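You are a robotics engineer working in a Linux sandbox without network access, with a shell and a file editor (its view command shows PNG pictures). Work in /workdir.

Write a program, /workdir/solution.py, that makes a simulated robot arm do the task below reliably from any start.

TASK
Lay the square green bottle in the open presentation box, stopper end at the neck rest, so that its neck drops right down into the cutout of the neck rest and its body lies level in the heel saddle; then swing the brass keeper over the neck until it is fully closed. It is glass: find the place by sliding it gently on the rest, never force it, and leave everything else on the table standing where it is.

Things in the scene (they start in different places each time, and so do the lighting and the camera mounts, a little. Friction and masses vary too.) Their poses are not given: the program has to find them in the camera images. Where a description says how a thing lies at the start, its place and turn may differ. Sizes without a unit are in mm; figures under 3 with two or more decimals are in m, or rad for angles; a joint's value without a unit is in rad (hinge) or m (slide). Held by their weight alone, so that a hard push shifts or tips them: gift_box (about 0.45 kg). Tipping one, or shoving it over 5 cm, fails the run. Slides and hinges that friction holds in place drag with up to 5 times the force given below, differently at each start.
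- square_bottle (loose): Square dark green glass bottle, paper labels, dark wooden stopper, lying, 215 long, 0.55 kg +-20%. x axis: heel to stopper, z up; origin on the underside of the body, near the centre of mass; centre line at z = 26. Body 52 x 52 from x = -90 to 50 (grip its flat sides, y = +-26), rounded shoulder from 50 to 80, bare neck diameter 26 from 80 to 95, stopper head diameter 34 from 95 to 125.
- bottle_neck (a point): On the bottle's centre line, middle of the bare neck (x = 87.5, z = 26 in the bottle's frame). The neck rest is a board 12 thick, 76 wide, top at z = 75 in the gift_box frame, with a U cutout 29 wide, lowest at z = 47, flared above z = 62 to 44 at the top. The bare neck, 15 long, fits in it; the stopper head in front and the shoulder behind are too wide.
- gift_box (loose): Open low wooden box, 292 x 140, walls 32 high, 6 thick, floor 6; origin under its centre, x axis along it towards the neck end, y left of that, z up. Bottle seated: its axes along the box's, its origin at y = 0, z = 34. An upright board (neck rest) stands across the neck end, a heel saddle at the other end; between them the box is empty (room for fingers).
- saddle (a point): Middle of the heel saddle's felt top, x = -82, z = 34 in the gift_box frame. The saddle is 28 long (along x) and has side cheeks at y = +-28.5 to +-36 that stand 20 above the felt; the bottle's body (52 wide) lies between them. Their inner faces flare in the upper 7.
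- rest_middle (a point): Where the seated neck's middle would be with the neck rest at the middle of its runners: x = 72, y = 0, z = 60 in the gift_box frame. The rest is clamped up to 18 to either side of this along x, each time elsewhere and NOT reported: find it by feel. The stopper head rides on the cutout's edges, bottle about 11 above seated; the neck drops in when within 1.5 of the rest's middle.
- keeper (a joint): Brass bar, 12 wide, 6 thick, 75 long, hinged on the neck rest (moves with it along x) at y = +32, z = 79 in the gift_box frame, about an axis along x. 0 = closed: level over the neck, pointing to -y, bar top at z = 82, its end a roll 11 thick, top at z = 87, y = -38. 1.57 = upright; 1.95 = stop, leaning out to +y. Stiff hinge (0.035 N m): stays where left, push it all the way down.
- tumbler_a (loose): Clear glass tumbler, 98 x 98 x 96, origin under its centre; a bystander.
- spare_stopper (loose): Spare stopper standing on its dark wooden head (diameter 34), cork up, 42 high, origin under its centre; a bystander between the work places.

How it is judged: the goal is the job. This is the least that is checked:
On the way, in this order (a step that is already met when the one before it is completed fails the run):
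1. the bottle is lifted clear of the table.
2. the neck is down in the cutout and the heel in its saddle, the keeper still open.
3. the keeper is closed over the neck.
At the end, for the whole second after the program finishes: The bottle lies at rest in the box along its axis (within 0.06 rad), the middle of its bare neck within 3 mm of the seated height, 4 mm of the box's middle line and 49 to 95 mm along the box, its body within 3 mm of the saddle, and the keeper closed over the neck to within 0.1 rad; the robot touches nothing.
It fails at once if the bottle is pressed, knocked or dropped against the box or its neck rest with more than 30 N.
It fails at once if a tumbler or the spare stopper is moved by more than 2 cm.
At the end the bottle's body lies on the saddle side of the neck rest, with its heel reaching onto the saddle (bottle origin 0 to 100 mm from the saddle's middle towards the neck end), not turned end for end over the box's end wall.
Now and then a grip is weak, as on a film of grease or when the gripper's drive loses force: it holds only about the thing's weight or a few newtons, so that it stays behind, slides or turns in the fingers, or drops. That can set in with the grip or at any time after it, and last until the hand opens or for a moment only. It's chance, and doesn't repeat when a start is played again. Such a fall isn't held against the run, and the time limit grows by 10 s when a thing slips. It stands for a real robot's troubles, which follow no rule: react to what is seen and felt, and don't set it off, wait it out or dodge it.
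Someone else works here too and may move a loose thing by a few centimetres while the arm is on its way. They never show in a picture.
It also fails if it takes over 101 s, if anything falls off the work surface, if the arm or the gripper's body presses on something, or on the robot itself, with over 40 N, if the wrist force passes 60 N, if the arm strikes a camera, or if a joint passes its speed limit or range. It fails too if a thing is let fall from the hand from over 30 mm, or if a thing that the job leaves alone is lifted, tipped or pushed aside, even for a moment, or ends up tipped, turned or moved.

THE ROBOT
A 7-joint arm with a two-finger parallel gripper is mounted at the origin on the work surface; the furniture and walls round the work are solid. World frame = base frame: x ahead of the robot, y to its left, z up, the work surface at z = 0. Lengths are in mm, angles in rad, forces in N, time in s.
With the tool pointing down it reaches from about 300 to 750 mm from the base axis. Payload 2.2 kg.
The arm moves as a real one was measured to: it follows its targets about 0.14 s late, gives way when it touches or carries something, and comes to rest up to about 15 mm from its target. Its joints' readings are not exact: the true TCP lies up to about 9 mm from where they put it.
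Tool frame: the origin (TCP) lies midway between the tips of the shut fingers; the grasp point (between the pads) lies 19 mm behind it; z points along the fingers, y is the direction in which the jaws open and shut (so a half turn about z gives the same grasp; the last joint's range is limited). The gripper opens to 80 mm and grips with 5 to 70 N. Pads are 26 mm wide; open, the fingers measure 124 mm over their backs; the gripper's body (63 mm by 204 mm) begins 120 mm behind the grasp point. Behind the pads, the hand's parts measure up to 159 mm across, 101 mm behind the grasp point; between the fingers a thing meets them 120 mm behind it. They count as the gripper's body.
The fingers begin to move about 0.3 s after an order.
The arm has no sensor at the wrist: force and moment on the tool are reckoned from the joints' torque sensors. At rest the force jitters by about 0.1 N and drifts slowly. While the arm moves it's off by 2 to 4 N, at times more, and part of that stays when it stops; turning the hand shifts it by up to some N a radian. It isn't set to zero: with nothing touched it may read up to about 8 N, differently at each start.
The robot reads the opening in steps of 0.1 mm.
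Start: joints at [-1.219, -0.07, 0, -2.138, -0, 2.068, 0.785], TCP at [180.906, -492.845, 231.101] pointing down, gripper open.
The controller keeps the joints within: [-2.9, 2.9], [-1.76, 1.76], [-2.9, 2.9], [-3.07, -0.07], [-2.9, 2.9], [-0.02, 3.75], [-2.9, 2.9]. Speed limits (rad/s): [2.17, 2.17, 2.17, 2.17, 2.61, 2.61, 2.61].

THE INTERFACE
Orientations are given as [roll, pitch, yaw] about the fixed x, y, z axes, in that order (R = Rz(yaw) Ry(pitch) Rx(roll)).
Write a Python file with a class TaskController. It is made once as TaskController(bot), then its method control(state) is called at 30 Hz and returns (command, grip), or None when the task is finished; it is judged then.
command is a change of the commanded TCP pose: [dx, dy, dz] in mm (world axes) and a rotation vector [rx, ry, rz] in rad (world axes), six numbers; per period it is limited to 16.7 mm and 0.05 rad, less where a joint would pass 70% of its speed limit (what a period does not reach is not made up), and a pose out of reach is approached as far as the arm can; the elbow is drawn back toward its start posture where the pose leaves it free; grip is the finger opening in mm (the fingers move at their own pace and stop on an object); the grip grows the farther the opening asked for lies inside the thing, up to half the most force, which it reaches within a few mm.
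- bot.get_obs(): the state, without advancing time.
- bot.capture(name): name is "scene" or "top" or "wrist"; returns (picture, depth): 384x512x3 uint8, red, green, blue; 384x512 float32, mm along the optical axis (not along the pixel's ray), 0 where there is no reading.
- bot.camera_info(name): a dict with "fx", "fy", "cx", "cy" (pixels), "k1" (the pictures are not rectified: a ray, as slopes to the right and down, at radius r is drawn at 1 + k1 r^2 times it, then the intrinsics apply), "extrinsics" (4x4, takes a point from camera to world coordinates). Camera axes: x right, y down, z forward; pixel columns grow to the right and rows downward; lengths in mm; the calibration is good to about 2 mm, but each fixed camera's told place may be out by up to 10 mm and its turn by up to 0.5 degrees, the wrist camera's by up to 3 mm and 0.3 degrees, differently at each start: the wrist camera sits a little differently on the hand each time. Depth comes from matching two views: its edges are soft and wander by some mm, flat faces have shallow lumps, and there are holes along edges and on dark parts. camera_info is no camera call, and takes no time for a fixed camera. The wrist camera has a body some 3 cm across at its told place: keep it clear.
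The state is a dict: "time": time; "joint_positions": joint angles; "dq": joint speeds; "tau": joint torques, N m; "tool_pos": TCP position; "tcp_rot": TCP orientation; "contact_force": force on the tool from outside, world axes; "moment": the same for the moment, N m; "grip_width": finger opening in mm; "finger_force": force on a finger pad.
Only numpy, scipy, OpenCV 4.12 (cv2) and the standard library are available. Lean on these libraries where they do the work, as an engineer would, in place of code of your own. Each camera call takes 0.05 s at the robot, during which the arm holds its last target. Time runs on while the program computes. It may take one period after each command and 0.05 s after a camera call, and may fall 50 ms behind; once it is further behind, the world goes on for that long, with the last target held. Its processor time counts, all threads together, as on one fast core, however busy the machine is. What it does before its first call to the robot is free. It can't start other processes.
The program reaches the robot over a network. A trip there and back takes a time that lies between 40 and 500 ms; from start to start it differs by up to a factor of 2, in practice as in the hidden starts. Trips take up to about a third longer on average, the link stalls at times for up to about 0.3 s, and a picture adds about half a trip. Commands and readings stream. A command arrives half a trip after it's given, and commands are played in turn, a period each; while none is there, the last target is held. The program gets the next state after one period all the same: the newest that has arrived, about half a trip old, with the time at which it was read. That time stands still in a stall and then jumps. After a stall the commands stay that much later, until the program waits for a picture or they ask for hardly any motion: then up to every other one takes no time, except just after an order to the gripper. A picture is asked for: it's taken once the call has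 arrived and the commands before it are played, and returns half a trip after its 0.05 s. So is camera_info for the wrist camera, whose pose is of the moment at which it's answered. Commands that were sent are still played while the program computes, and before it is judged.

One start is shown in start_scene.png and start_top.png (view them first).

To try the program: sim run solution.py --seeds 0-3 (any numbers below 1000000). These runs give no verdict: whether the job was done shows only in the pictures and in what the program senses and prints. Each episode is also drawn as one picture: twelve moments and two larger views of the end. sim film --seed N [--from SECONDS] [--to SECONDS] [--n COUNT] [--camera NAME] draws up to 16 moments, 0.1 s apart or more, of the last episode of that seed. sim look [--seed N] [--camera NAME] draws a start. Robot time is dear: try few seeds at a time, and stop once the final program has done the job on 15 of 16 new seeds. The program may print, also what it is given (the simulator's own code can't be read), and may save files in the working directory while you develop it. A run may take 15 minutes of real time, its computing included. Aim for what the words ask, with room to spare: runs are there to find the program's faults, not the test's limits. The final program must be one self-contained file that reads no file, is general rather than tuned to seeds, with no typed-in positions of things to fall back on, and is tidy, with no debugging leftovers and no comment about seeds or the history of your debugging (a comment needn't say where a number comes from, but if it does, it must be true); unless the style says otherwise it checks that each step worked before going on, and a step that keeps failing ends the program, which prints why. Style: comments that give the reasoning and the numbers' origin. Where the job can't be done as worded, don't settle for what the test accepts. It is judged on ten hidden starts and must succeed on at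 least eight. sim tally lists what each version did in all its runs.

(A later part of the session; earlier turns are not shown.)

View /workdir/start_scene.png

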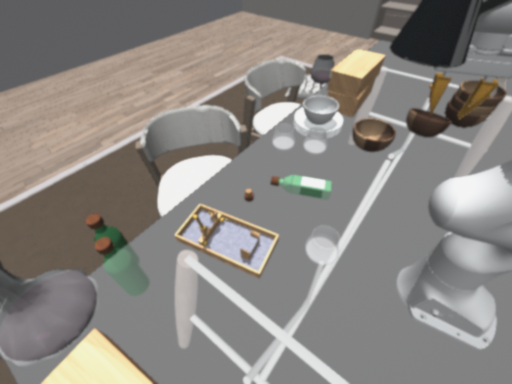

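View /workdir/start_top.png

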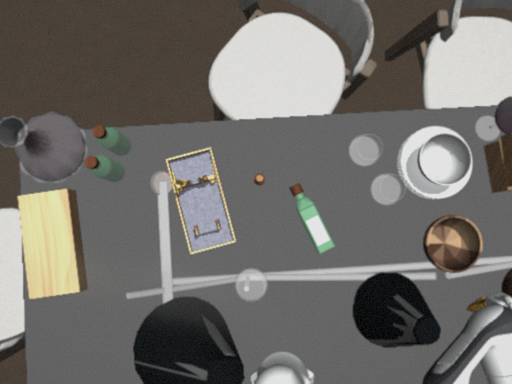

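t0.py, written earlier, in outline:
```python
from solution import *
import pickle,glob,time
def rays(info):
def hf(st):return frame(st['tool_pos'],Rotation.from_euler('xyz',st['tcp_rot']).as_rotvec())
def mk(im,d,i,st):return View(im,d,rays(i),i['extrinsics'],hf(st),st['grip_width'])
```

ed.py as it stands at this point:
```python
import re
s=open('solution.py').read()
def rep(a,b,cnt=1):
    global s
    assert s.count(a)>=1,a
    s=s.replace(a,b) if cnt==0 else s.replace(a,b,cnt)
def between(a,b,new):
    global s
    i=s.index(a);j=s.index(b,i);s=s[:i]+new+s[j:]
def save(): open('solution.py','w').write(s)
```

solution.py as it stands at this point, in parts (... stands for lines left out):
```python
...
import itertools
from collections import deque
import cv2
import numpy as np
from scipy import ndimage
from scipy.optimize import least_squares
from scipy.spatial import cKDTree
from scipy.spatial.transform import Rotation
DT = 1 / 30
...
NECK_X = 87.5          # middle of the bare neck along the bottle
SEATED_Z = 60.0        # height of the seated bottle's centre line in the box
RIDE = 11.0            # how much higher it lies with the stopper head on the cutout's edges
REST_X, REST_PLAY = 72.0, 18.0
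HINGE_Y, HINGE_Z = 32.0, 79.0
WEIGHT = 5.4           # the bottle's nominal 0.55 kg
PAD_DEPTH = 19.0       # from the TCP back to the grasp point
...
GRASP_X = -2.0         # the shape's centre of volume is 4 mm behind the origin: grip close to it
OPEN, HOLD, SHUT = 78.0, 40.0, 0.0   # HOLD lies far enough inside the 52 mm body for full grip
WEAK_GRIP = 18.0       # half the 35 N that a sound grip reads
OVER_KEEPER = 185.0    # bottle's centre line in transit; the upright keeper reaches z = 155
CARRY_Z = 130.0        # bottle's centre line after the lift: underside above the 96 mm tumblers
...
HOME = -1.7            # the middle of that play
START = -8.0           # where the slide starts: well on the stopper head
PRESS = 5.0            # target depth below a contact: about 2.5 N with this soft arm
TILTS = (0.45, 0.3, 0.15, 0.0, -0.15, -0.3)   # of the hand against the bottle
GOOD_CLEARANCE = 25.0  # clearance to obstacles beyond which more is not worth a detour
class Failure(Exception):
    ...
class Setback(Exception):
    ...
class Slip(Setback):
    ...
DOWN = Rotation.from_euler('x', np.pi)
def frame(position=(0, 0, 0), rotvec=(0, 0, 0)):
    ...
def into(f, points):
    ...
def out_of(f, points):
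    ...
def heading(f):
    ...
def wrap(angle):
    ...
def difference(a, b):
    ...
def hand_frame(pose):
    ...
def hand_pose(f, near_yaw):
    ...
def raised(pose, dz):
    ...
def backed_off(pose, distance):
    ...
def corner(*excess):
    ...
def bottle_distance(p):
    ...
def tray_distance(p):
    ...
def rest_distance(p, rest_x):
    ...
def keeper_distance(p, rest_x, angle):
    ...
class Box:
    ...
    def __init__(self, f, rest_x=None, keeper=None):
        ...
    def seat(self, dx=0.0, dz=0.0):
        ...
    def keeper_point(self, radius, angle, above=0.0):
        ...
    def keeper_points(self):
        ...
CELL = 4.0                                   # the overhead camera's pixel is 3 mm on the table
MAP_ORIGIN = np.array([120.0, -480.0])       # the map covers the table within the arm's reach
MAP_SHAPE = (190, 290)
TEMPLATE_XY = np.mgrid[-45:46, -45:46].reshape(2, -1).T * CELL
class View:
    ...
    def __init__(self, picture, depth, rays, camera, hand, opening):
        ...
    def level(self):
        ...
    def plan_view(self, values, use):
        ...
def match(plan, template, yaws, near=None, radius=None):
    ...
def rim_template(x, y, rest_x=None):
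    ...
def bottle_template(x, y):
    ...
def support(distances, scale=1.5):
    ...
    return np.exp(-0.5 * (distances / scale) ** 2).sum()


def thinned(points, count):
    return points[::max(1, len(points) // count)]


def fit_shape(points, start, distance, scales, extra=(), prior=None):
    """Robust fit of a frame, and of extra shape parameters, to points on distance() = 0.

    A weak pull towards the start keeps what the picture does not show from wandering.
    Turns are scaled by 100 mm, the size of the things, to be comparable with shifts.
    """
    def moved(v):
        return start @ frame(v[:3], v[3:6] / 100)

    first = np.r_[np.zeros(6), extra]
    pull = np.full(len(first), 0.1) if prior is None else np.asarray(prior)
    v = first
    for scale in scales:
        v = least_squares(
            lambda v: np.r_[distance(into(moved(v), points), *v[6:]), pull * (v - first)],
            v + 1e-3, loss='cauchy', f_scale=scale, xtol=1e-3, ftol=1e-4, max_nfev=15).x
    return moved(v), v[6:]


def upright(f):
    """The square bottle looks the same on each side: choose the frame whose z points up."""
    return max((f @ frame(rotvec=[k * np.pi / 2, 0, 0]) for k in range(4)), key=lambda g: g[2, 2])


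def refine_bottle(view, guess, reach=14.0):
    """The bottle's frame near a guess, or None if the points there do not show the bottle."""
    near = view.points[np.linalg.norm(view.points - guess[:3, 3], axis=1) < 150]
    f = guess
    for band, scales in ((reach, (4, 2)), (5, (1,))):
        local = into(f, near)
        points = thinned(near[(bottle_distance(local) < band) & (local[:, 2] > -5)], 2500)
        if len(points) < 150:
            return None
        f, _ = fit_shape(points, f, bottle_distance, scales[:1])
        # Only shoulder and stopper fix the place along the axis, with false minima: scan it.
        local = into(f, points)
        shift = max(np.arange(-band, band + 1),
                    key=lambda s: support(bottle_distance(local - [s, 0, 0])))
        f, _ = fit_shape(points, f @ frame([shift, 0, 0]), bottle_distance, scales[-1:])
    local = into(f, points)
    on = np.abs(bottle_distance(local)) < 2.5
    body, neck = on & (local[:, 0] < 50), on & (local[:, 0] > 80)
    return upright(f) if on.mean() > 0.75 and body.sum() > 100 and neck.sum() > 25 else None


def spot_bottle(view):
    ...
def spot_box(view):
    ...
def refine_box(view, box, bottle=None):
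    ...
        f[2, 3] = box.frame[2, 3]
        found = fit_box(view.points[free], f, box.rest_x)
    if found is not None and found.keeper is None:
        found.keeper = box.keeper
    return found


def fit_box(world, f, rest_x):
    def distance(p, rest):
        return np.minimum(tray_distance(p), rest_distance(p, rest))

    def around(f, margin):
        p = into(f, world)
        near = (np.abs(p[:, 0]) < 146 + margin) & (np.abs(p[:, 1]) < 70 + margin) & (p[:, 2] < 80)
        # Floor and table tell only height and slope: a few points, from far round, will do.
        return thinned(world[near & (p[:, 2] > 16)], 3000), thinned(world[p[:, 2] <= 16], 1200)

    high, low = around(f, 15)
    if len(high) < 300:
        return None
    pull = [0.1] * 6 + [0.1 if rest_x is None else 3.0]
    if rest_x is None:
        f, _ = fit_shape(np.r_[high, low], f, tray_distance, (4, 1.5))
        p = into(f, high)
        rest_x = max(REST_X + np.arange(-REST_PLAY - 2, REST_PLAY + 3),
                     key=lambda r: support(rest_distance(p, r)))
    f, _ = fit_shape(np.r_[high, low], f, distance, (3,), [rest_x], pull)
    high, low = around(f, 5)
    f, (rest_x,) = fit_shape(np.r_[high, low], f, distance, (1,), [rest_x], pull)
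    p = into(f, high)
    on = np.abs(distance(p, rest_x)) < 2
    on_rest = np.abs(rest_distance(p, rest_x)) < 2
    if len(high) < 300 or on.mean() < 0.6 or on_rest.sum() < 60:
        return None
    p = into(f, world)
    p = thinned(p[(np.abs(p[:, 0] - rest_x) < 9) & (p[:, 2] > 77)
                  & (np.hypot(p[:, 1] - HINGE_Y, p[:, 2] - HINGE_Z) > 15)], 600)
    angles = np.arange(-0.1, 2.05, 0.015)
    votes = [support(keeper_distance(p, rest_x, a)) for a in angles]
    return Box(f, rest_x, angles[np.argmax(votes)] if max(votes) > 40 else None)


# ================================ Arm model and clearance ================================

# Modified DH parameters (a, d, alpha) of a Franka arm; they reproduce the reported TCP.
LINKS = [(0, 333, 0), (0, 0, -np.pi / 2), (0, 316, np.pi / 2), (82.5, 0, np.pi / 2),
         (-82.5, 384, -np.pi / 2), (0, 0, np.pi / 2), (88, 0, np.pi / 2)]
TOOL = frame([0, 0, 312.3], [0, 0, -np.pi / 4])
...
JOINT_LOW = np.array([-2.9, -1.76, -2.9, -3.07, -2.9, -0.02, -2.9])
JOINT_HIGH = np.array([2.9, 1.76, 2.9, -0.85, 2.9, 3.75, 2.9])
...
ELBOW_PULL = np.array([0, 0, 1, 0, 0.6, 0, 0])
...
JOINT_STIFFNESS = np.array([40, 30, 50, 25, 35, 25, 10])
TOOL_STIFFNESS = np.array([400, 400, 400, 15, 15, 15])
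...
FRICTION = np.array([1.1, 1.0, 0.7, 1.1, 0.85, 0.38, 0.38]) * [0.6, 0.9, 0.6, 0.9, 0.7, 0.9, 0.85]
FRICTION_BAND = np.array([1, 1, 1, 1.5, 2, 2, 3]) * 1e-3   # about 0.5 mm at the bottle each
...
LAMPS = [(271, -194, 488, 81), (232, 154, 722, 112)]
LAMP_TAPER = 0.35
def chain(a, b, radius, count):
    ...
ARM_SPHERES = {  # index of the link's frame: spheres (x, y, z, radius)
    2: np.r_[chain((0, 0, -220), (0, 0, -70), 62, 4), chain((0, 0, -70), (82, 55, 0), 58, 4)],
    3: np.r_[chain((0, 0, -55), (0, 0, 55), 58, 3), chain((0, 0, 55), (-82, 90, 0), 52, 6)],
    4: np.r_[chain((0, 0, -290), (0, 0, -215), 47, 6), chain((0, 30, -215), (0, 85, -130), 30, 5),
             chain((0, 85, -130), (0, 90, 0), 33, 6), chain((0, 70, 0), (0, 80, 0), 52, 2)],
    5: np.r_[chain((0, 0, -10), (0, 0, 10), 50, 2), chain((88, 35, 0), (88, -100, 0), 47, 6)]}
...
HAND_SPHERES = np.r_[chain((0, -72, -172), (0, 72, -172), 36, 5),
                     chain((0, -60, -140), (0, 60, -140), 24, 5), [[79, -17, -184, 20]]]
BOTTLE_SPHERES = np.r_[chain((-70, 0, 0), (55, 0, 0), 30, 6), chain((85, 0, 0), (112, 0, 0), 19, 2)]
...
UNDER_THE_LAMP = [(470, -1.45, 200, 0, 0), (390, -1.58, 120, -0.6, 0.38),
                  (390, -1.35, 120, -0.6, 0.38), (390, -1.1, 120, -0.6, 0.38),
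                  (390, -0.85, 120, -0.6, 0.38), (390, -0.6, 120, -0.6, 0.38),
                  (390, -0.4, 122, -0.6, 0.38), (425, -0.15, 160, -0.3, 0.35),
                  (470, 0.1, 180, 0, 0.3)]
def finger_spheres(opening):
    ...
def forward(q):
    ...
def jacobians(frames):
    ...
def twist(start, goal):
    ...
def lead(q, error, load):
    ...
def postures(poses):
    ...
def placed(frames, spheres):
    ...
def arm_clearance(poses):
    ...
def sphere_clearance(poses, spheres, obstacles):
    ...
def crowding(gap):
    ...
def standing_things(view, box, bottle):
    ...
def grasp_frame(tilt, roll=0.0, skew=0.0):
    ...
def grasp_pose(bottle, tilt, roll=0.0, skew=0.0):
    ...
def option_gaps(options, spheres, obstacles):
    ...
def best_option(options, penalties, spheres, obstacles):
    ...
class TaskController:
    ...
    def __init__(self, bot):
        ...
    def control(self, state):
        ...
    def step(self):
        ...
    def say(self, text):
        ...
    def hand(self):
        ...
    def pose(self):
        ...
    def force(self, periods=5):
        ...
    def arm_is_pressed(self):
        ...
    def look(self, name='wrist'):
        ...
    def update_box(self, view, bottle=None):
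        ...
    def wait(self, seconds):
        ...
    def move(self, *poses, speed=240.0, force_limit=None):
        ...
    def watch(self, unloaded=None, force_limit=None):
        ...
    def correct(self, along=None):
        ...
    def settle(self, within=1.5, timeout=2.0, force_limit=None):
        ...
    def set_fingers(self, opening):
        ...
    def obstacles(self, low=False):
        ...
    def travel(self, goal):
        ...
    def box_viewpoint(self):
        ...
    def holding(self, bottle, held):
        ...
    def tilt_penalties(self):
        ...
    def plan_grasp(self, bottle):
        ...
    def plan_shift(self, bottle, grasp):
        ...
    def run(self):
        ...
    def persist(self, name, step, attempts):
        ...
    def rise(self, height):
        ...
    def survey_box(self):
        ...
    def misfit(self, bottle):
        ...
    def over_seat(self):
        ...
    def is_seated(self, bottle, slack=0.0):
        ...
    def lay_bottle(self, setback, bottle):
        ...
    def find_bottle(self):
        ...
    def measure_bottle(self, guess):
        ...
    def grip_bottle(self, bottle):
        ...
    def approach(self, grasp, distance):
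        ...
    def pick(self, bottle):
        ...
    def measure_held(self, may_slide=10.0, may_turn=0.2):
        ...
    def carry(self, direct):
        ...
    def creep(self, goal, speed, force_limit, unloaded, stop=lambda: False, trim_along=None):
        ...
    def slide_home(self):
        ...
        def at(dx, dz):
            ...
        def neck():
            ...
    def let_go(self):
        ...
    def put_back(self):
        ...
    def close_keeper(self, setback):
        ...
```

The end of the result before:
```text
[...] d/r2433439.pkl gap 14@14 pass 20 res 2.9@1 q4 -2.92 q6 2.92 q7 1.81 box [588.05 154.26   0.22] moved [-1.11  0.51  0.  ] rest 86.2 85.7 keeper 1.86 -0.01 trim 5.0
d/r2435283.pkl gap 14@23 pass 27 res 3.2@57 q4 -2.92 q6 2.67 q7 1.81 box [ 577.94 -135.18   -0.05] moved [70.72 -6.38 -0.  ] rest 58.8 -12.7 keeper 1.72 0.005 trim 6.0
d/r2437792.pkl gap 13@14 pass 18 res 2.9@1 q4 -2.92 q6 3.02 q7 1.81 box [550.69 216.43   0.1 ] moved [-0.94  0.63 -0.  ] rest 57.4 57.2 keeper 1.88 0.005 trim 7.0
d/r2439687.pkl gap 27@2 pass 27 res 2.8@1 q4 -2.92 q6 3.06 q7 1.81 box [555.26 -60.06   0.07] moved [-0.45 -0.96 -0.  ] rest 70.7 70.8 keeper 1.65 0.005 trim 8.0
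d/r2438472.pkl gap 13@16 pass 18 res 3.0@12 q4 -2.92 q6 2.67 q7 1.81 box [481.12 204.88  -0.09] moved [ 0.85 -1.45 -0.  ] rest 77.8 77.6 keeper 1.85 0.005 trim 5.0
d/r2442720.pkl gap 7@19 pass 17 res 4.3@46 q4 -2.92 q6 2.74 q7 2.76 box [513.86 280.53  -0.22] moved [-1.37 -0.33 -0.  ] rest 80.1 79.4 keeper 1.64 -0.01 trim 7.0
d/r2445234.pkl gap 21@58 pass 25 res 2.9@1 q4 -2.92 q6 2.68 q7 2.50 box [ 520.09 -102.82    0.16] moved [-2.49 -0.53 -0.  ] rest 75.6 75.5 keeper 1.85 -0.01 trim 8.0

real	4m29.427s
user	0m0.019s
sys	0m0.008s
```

```bash
cd /workdir; cat > rp.py <<'E'
from t0 import *
def views(f):
    D=pickle.load(open(f,'rb'))
    for p in D['pics']:
        if p[0]!='wrist':continue
        st=p[3];H=hf(st)
        yield st['time'],View(p[1],p[2],D['rays']['wrist'],H@p[4],H,st['grip_width']),(None if p[5] is None else Box(*p[5])),p[6],p
if __name__=='__main__':
  ims=[]
  for f,a,b in(('r2435283',18,19),('r2445234',17,18),('r2437792',16,40)):
    for t,v,box,held,p in views(f'd/{f}.pkl'):
        if a<t<b and held is not None:
            g=v.hand@held;r=refine_bottle(v,g);l=into(g,v.points);m=bottle_distance(l)<5
            print(f,t,None if r is None else sh(np.linalg.inv(g)@r),m.sum(),(m&(l[:,0]>80)).sum(),sh(held))
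            if r is not None:
                bx=refine_box(v,box,r);print('   box',None if bx is None else sh(np.linalg.inv(box.seat())@bx.seat()))
            ims.append(np.hstack([p[1][...,::-1],cv2.applyColorMap(np.clip((p[2]-140)*2,0,255).astype(np.uint8),20)]))
  while len(ims)%2:ims.append(ims[0]*0)
  cv2.imwrite('m.png',np.vstack([np.hstack(ims[i:i+2]) for i in range(0,len(ims),2)]))
E
python3 rp.py
```

View /workdir/m.png

```text
r2435283 18.175 None 29041 3705 [  2.629   0.342 -15.502  -3.141   0.15   -0.   ]
r2445234 17.6583 None 30801 4422 [  1.742   0.876 -15.267   3.139   0.     -0.001]
r2437792 16.2833 [-0.865 -2.129 -0.642  0.001  0.001  0.01 ] 36459 5332 [  1.101   0.855 -15.479   3.141  -0.151   0.003]
   box None
r2437792 19.9833 [ 0.341  0.619 -0.058 -0.003  0.001 -0.006] 36045 5271 [  0.143   2.981 -14.976  -3.14   -0.152  -0.007]
   box [-2.042  2.712  1.078 -0.001  0.002 -0.001]
r2437792 22.375 [-0.312 -0.353  0.034  0.001 -0.001  0.004] 36341 5403 [  0.467   2.36  -14.868   3.14   -0.153  -0.   ]
   box [ 0.795 -0.721  0.311  0.001 -0.001  0.   ]
r2437792 29.85 [ 0.272  0.014  0.017 -0.002  0.007 -0.   ] 37208 6178 [  0.164   2.712 -14.95   -3.141  -0.152  -0.005]
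   box [-11.86    0.345  -0.247   0.001   0.004   0.002]
r2437792 39.05 [-0.825  0.261  0.096  0.003 -0.036 -0.003] 37300 6114 [  0.436   2.698 -14.926   3.14   -0.159  -0.004]
   box [10.903  0.183 -0.108  0.    -0.001 -0.002]
```

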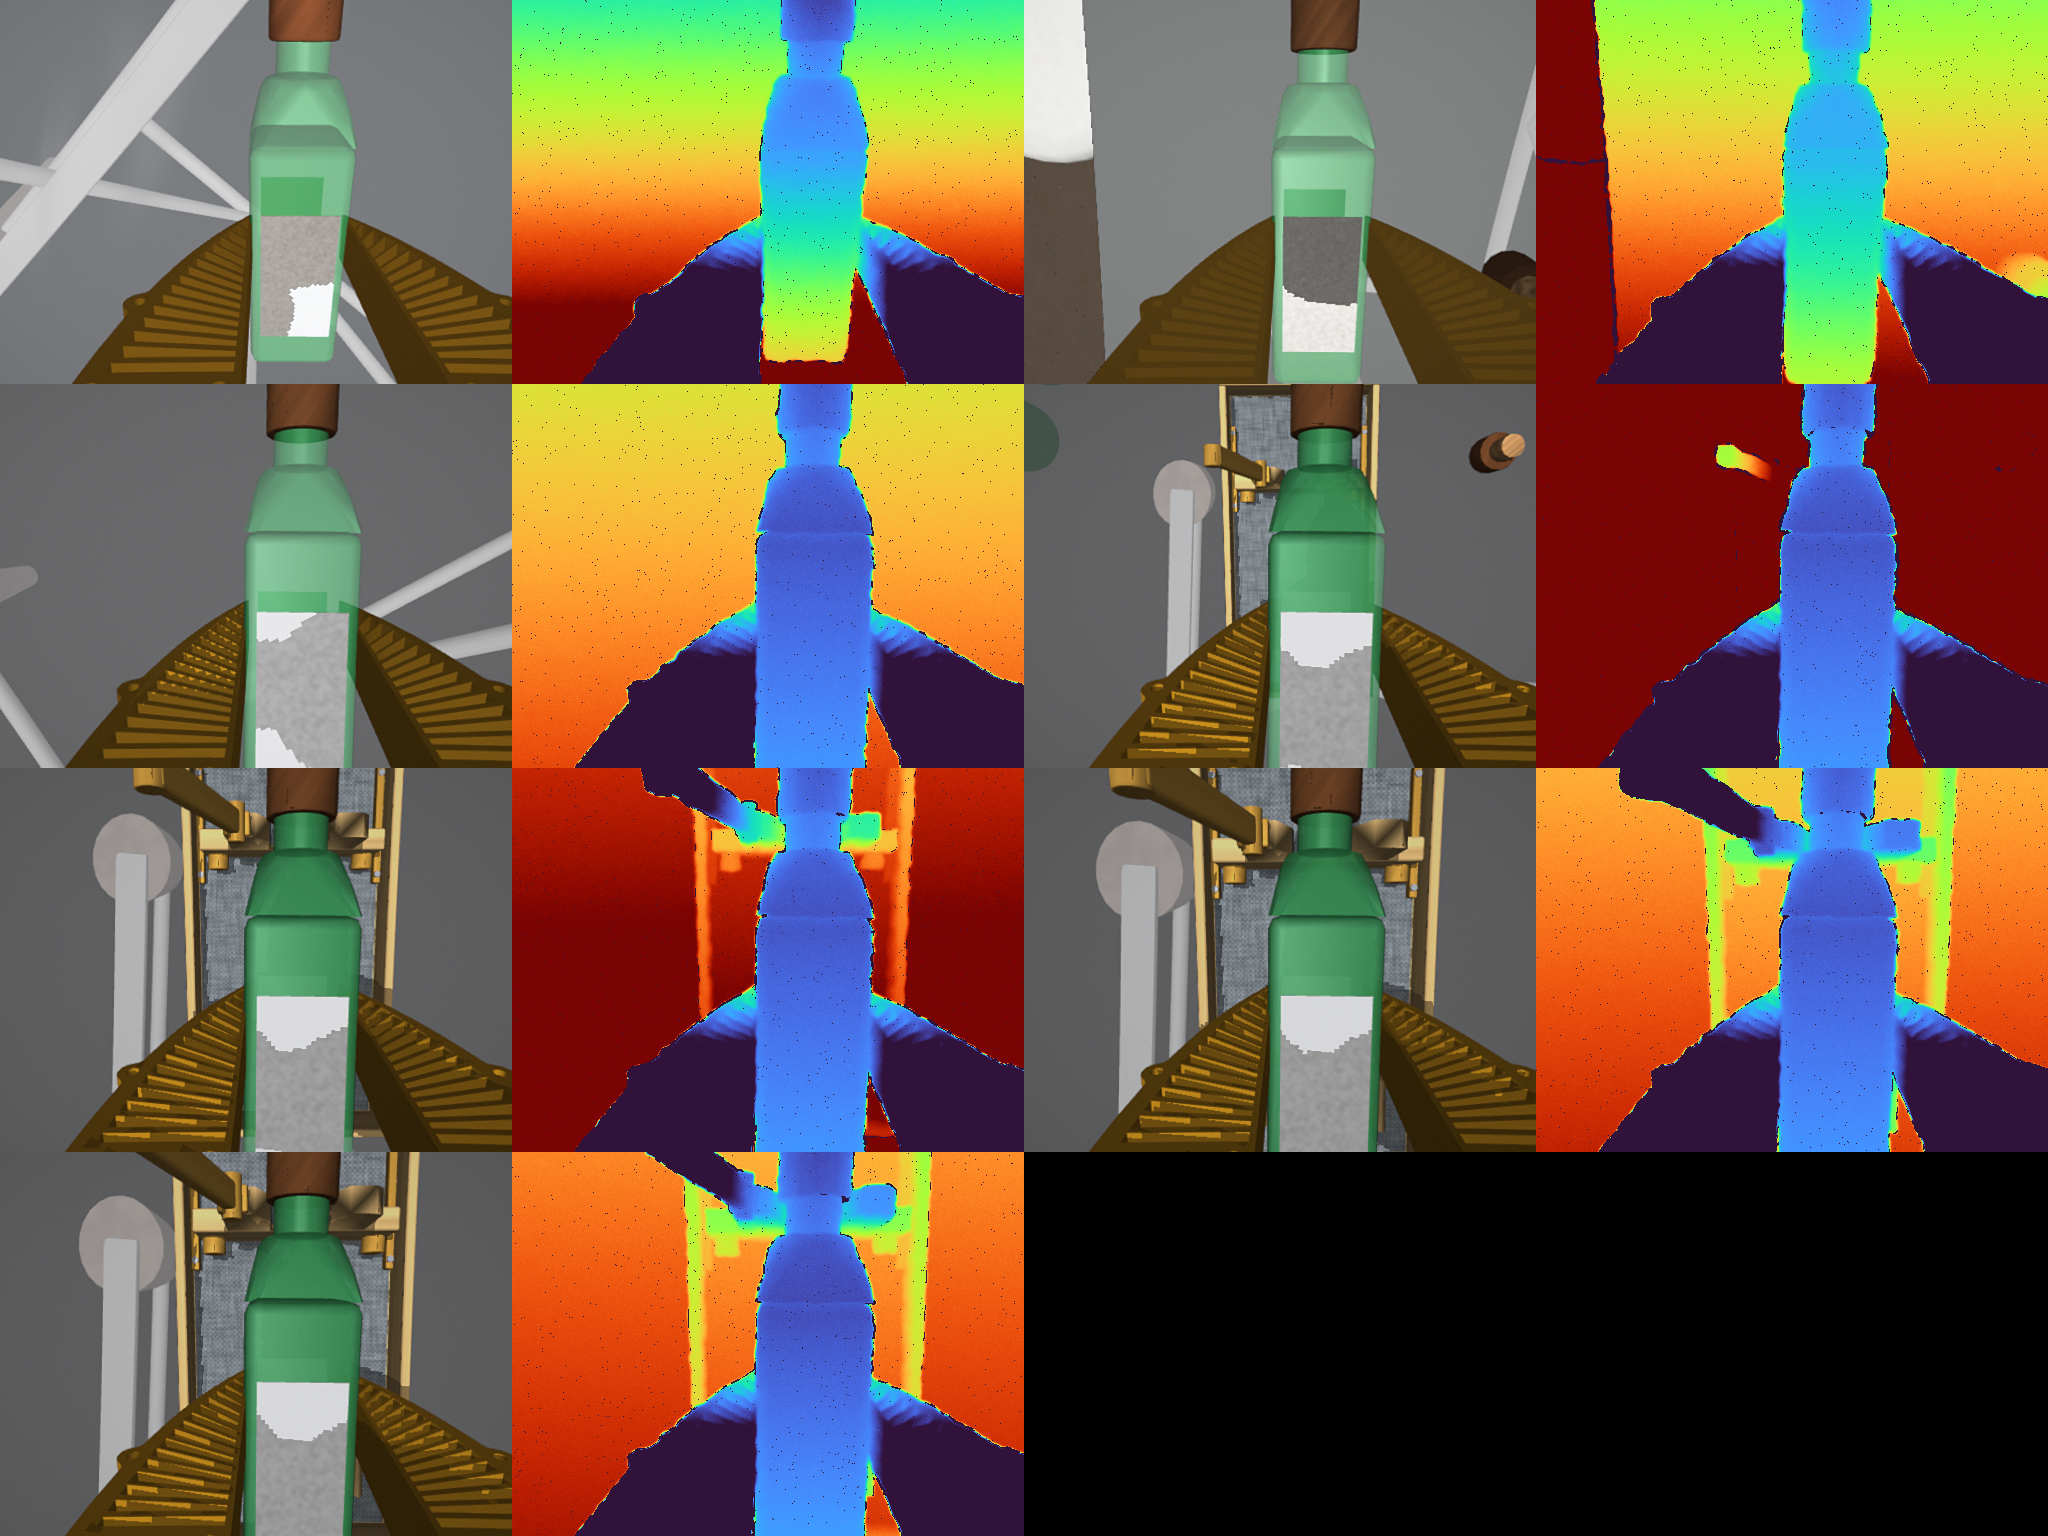

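```bash
cd /workdir; cat > e5.py <<'E'
from ed import *
between("def fit_shape(","def upright",'''def fit_shape(points, start, distance, scale):
    """Frame near a start in which the points lie on distance() = 0; those far beyond the scale
    count little (Cauchy loss). A weak pull to the start holds what the picture does not show.
    Turns are scaled by 100 mm, the size of the things, to be comparable with shifts.
    """
    def moved(v):
        return start @ frame(v[:3], v[3:] / 100)

    def residuals(v):
        d = distance(into(moved(v), points)) / scale
        return np.r_[np.sign(d) * np.sqrt(np.log1p(d * d)), 0.5 * v / scale]

    return moved(least_squares(residuals, np.zeros(6), xtol=1e-2, ftol=1e-4, max_nfev=15).x)


''')
rep("for band, scales in ((reach, (4, 2)), (5, (1,))):","for band, scale in ((14, 3), (5, 1)):")
rep("def refine_bottle(view, guess, reach=14.0):","def refine_bottle(view, guess):")
rep("f, _ = fit_shape(points, f, bottle_distance, scales[:1])","f = fit_shape(points, f, bottle_distance, scale)")
rep("f, _ = fit_shape(points, f @ frame([shift, 0, 0]), bottle_distance, scales[-1:])","f = fit_shape(points, f @ frame([shift, 0, 0]), bottle_distance, scale)")
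between("def fit_box(","    p = into(f, world)\n    p = thinned",'''def fit_box(world, f, rest_x):
    """Fit the box near frame f. The rest's place is searched for if it is not yet known."""
    def distance(p):
        return np.minimum(tray_distance(p), rest_distance(p, rest_x))

    def around(f, margin):
        p = into(f, world)
        near = (np.abs(p[:, 0]) < 146 + margin) & (np.abs(p[:, 1]) < 70 + margin) & (p[:, 2] < 80)
        # Floor and table tell only height and slope: a few points, from far round, will do.
        return thinned(world[near & (p[:, 2] > 16)], 3000), thinned(world[p[:, 2] <= 16], 1200)

    high, low = around(f, 15)
    if len(high) < 300:
        return None
    if rest_x is None:
        for scale in (4, 1):
            f = fit_shape(np.r_[high, low], f, tray_distance, scale)
        p = into(f, high)
        rest_x = max(REST_X + np.arange(-REST_PLAY - 2, REST_PLAY + 2.1, 0.5),
                     key=lambda r: support(rest_distance(p, r), 1))
    else:
        f = fit_shape(np.r_[high, low], f, distance, 3)
        # With the end walls out of sight, only the rest fixes the place along the box: scan it.
        p = into(f, high)
        shift = max(range(-20, 21), key=lambda s: support(distance(p - [s, 0, 0])))
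        f = f @ frame([shift, 0, 0])
    high, low = around(f, 5)
    f = fit_shape(np.r_[high, low], f, distance, 1)
    p = into(f, high)
    on = np.abs(distance(p)) < 2
    on_rest = np.abs(rest_distance(p, rest_x)) < 2
    if len(high) < 300 or on.mean() < 0.6 or on_rest.sum() < 60:
        return None
''')
save()
E
python3 e5.py; cat > rp2.py <<'E'
from rp import *
import sys,solution,time
# replay every logged wrist picture; also from perturbed starts
rng=np.random.default_rng(0)
for f in sys.argv[1:]:
    V=list(views(f));out=[]
    for k,(t,v,box,held,p) in enumerate(V):
        if held is None: continue
        g=v.hand@held;r=refine_bottle(v,g)
        if r is None: out.append(f'{t:.0f}:BOTTLE None');continue
        r2=refine_bottle(v,g@frame(rng.normal(size=3)*[5,1,4],[0,rng.normal()*.06,0]))
        d=sh(np.linalg.inv(g)@r);s=f'{t:.0f}: b{d[:3].round(1)} rep {-1 if r2 is None else difference(r,r2)[0]:.1f}'
        if np.linalg.norm(into(box.seat(),r[:3,3])[:2])<40:
            b=refine_box(v,box,r)
            a=rng.uniform(0,6.3);pert=Box(box.frame@frame([35*np.cos(a),35*np.sin(a),0],[0,0,rng.normal()*.1]),box.rest_x,box.keeper)
            b2=refine_box(v,pert,r)
            s+=' BOX None' if b is None else f' box{sh(np.linalg.inv(box.seat())@b.seat())[:3].round(1)} rep {-1 if b2 is None else difference(b.seat(),b2.seat())[0]:.1f}'
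        out.append(s)
    print(f,*out,sep='\n    ')
E
OMP_NUM_THREADS=1 python3 rp2.py $(grep -o 'd/r.*pkl' o.txt)
```

```text
d/r2427343.pkl
    20: b[ 1.2 -1.7 -0.2] rep 0.1
    24: b[-0.  -0.2  0. ] rep 0.2 box[-3.6 -4.8  0.6] rep 0.0
    26: b[-0.1  0.   0. ] rep 0.2 box[ 1.1  3.2 -0.4] rep 0.1
    34: b[-0.   0.4  0. ] rep 0.5 box[ 0.7  1.3 -0.5] rep 0.0
d/r2427338.pkl
    19: b[-0.4 -3.6  0.1] rep 0.0
    22: b[ 0.1 -0.1  0. ] rep 0.3 box[-0.7  1.6  0.9] rep 6.2
    25: b[ 0.2 -0.6 -0. ] rep 0.4 box[ 0.5 -1.2  0.4] rep 0.0
    33: b[ 0.3 -0.1  0.1] rep 0.6 box[-1.6  0.8 -0.4] rep 0.0
d/r2427121.pkl
    29: b[-1.1 -1.5 -1.8] rep 0.1
    33: b[ 0.2 -0.4  0. ] rep 0.1 box[-3.6  2.6  0.2] rep 0.1
    35: b[ 0.1 -0.1  0. ] rep 0.2 box[ 0.4 -2.  -0.2] rep 0.1
    43: b[ 0.7 -0.3 -0. ] rep 0.4 box[-0.8 -0.3 -0.4] rep 0.1
d/r2426045.pkl
    20: b[-0.9 -1.6 -0. ] rep 0.5
    26: b[ 0.1 -0.5 -0. ] rep 0.1 box[ 0.3 -0.1  0.6] rep 0.0
    29: b[0.  0.2 0. ] rep 0.3 box[-1.2  0.6  0.2] rep 0.0
    37: b[-0.3 -0.1  0.1] rep 0.3 box[-0.7 -0.8 -0.8] rep 0.0
d/r2432649.pkl
    18: b[ 0.3 -0.1  0.3] rep 0.2
    21: b[ 0.2 -0.4 -0. ] rep 0.3 box[ 0.5 -1.1 -0.2] rep 0.0
    24: b[-0.7  1.   0. ] rep 0.6 box[0.3 0.8 0.5] rep 0.0
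    32: b[ 0.5 -0.  -0. ] rep 0.4 box[-0.8  0.4 -0.5] rep 0.0
d/r2433439.pkl
    16: b[-1.1 -3.6 -0.8] rep 0.2
    19: b[ 0.   0.  -0.1] rep 0.0 box[-1.5 -0.   0.2] rep 15.3
    22: b[-0.   0.3  0. ] rep 0.2 box[ 0.1  1.4 -0. ] rep 0.0
    30: b[ 0.2 -0.2  0. ] rep 0.2 box[-0.5  0.  -0.4] rep 0.0
d/r2435283.pkl
    18:BOTTLE None
    30: b[-0.7 -0.5 -0.5] rep 0.7
    33: b[-0.2 -0.4 -0. ] rep 0.1 box[-0.8  0.9 -0.4] rep 0.0
    36: b[-0.1 -0.5  0. ] rep 0.0 box[-1.2 -2.4  0.4] rep 0.1
    44: b[-0.   0.3  0. ] rep 0.3 box[-0.   0.4 -0.2] rep 0.0
d/r2437792.pkl
    16: b[-0.9 -2.1 -0.6] rep 0.7
    20: b[ 0.3  0.3 -0.1] rep 0.1 box[-1.5  2.7  1. ] rep 0.1
    22: b[-0.3 -0.4  0. ] rep 0.0 box[ 0.7 -0.7  0.3] rep 0.0
    30: b[0.2 0.  0. ] rep 0.1 box[-1.   0.3 -0.4] rep 0.0
    39: b[-0.4  0.2  0.1] rep 0.2 box[10.9  0.2 -0.2] rep 0.1
    53: b[-1.2 -1.3 -0.8] rep 0.0 box[-1.9  1.8 -0.1] rep 0.0
    54: b[-0.1 -0.   0. ] rep 0.3 box[-1.4  1.9  0.2] rep 0.0
    55: b[-0.1 -0.3 -0. ] rep 0.1 box[-0.3 -0.6 -0. ] rep 0.0
    64: b[0.  0.3 0.1] rep 0.4 box[0.1 0.4 0.1] rep 0.1
d/r2439687.pkl
    19: b[-1.1 -3.8 -0.8] rep 0.0
    22: b[-0.3 -0.1  0. ] rep 0.2 box[0.7 1.8 0.3] rep 0.0
    25: b[ 0.   0.2 -0. ] rep 0.1 box[-0.1 -2.2  0.2] rep 0.0
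    33: b[ 0.2 -0.1  0. ] rep 0.2 box[-0.7  1.2 -0.4] rep 0.0
d/r2438472.pkl
    18: b[ 0.6 -2.9 -0.8] rep 0.0
    22: b[-0.2  0.1  0.1] rep 0.0 box[-0.2 -3.8  0.3] rep 0.1
    24: b[-0.   0.3  0. ] rep 0.1 box[1.  1.7 0.2] rep 0.0
    31: b[-0.1 -0.2 -0. ] rep 0.2 box[ 0.  -0.3 -0.4] rep 0.0
d/r2442720.pkl
    41: b[-0.4 -0.2  0.4] rep 0.2
    47: b[-0.3 -0.5 -0. ] rep 0.3 box[-2.3 -0.9  1. ] rep 0.0
    49: b[ 0.1 -0.   0. ] rep 0.1 box[-0.7 -0.1 -0. ] rep 0.1
    57: b[-0.1  0.2  0. ] rep 0.2 box[-0.1  0.1 -0.1] rep 0.0
d/r2445234.pkl
    18:BOTTLE None
    31: b[-0.2 -1.4  0. ] rep 0.2
    35: b[-0.   0.1  0. ] rep 0.1 box[-0.8  0.6 -1.7] rep 0.1
    38: b[-0.  -0.2  0. ] rep 0.4 box[0.7 1.  0.3] rep 0.0
    45: b[-0.2  0.2  0.1] rep 0.3 box[-0.8 -0.3 -0.8] rep 0.1
```

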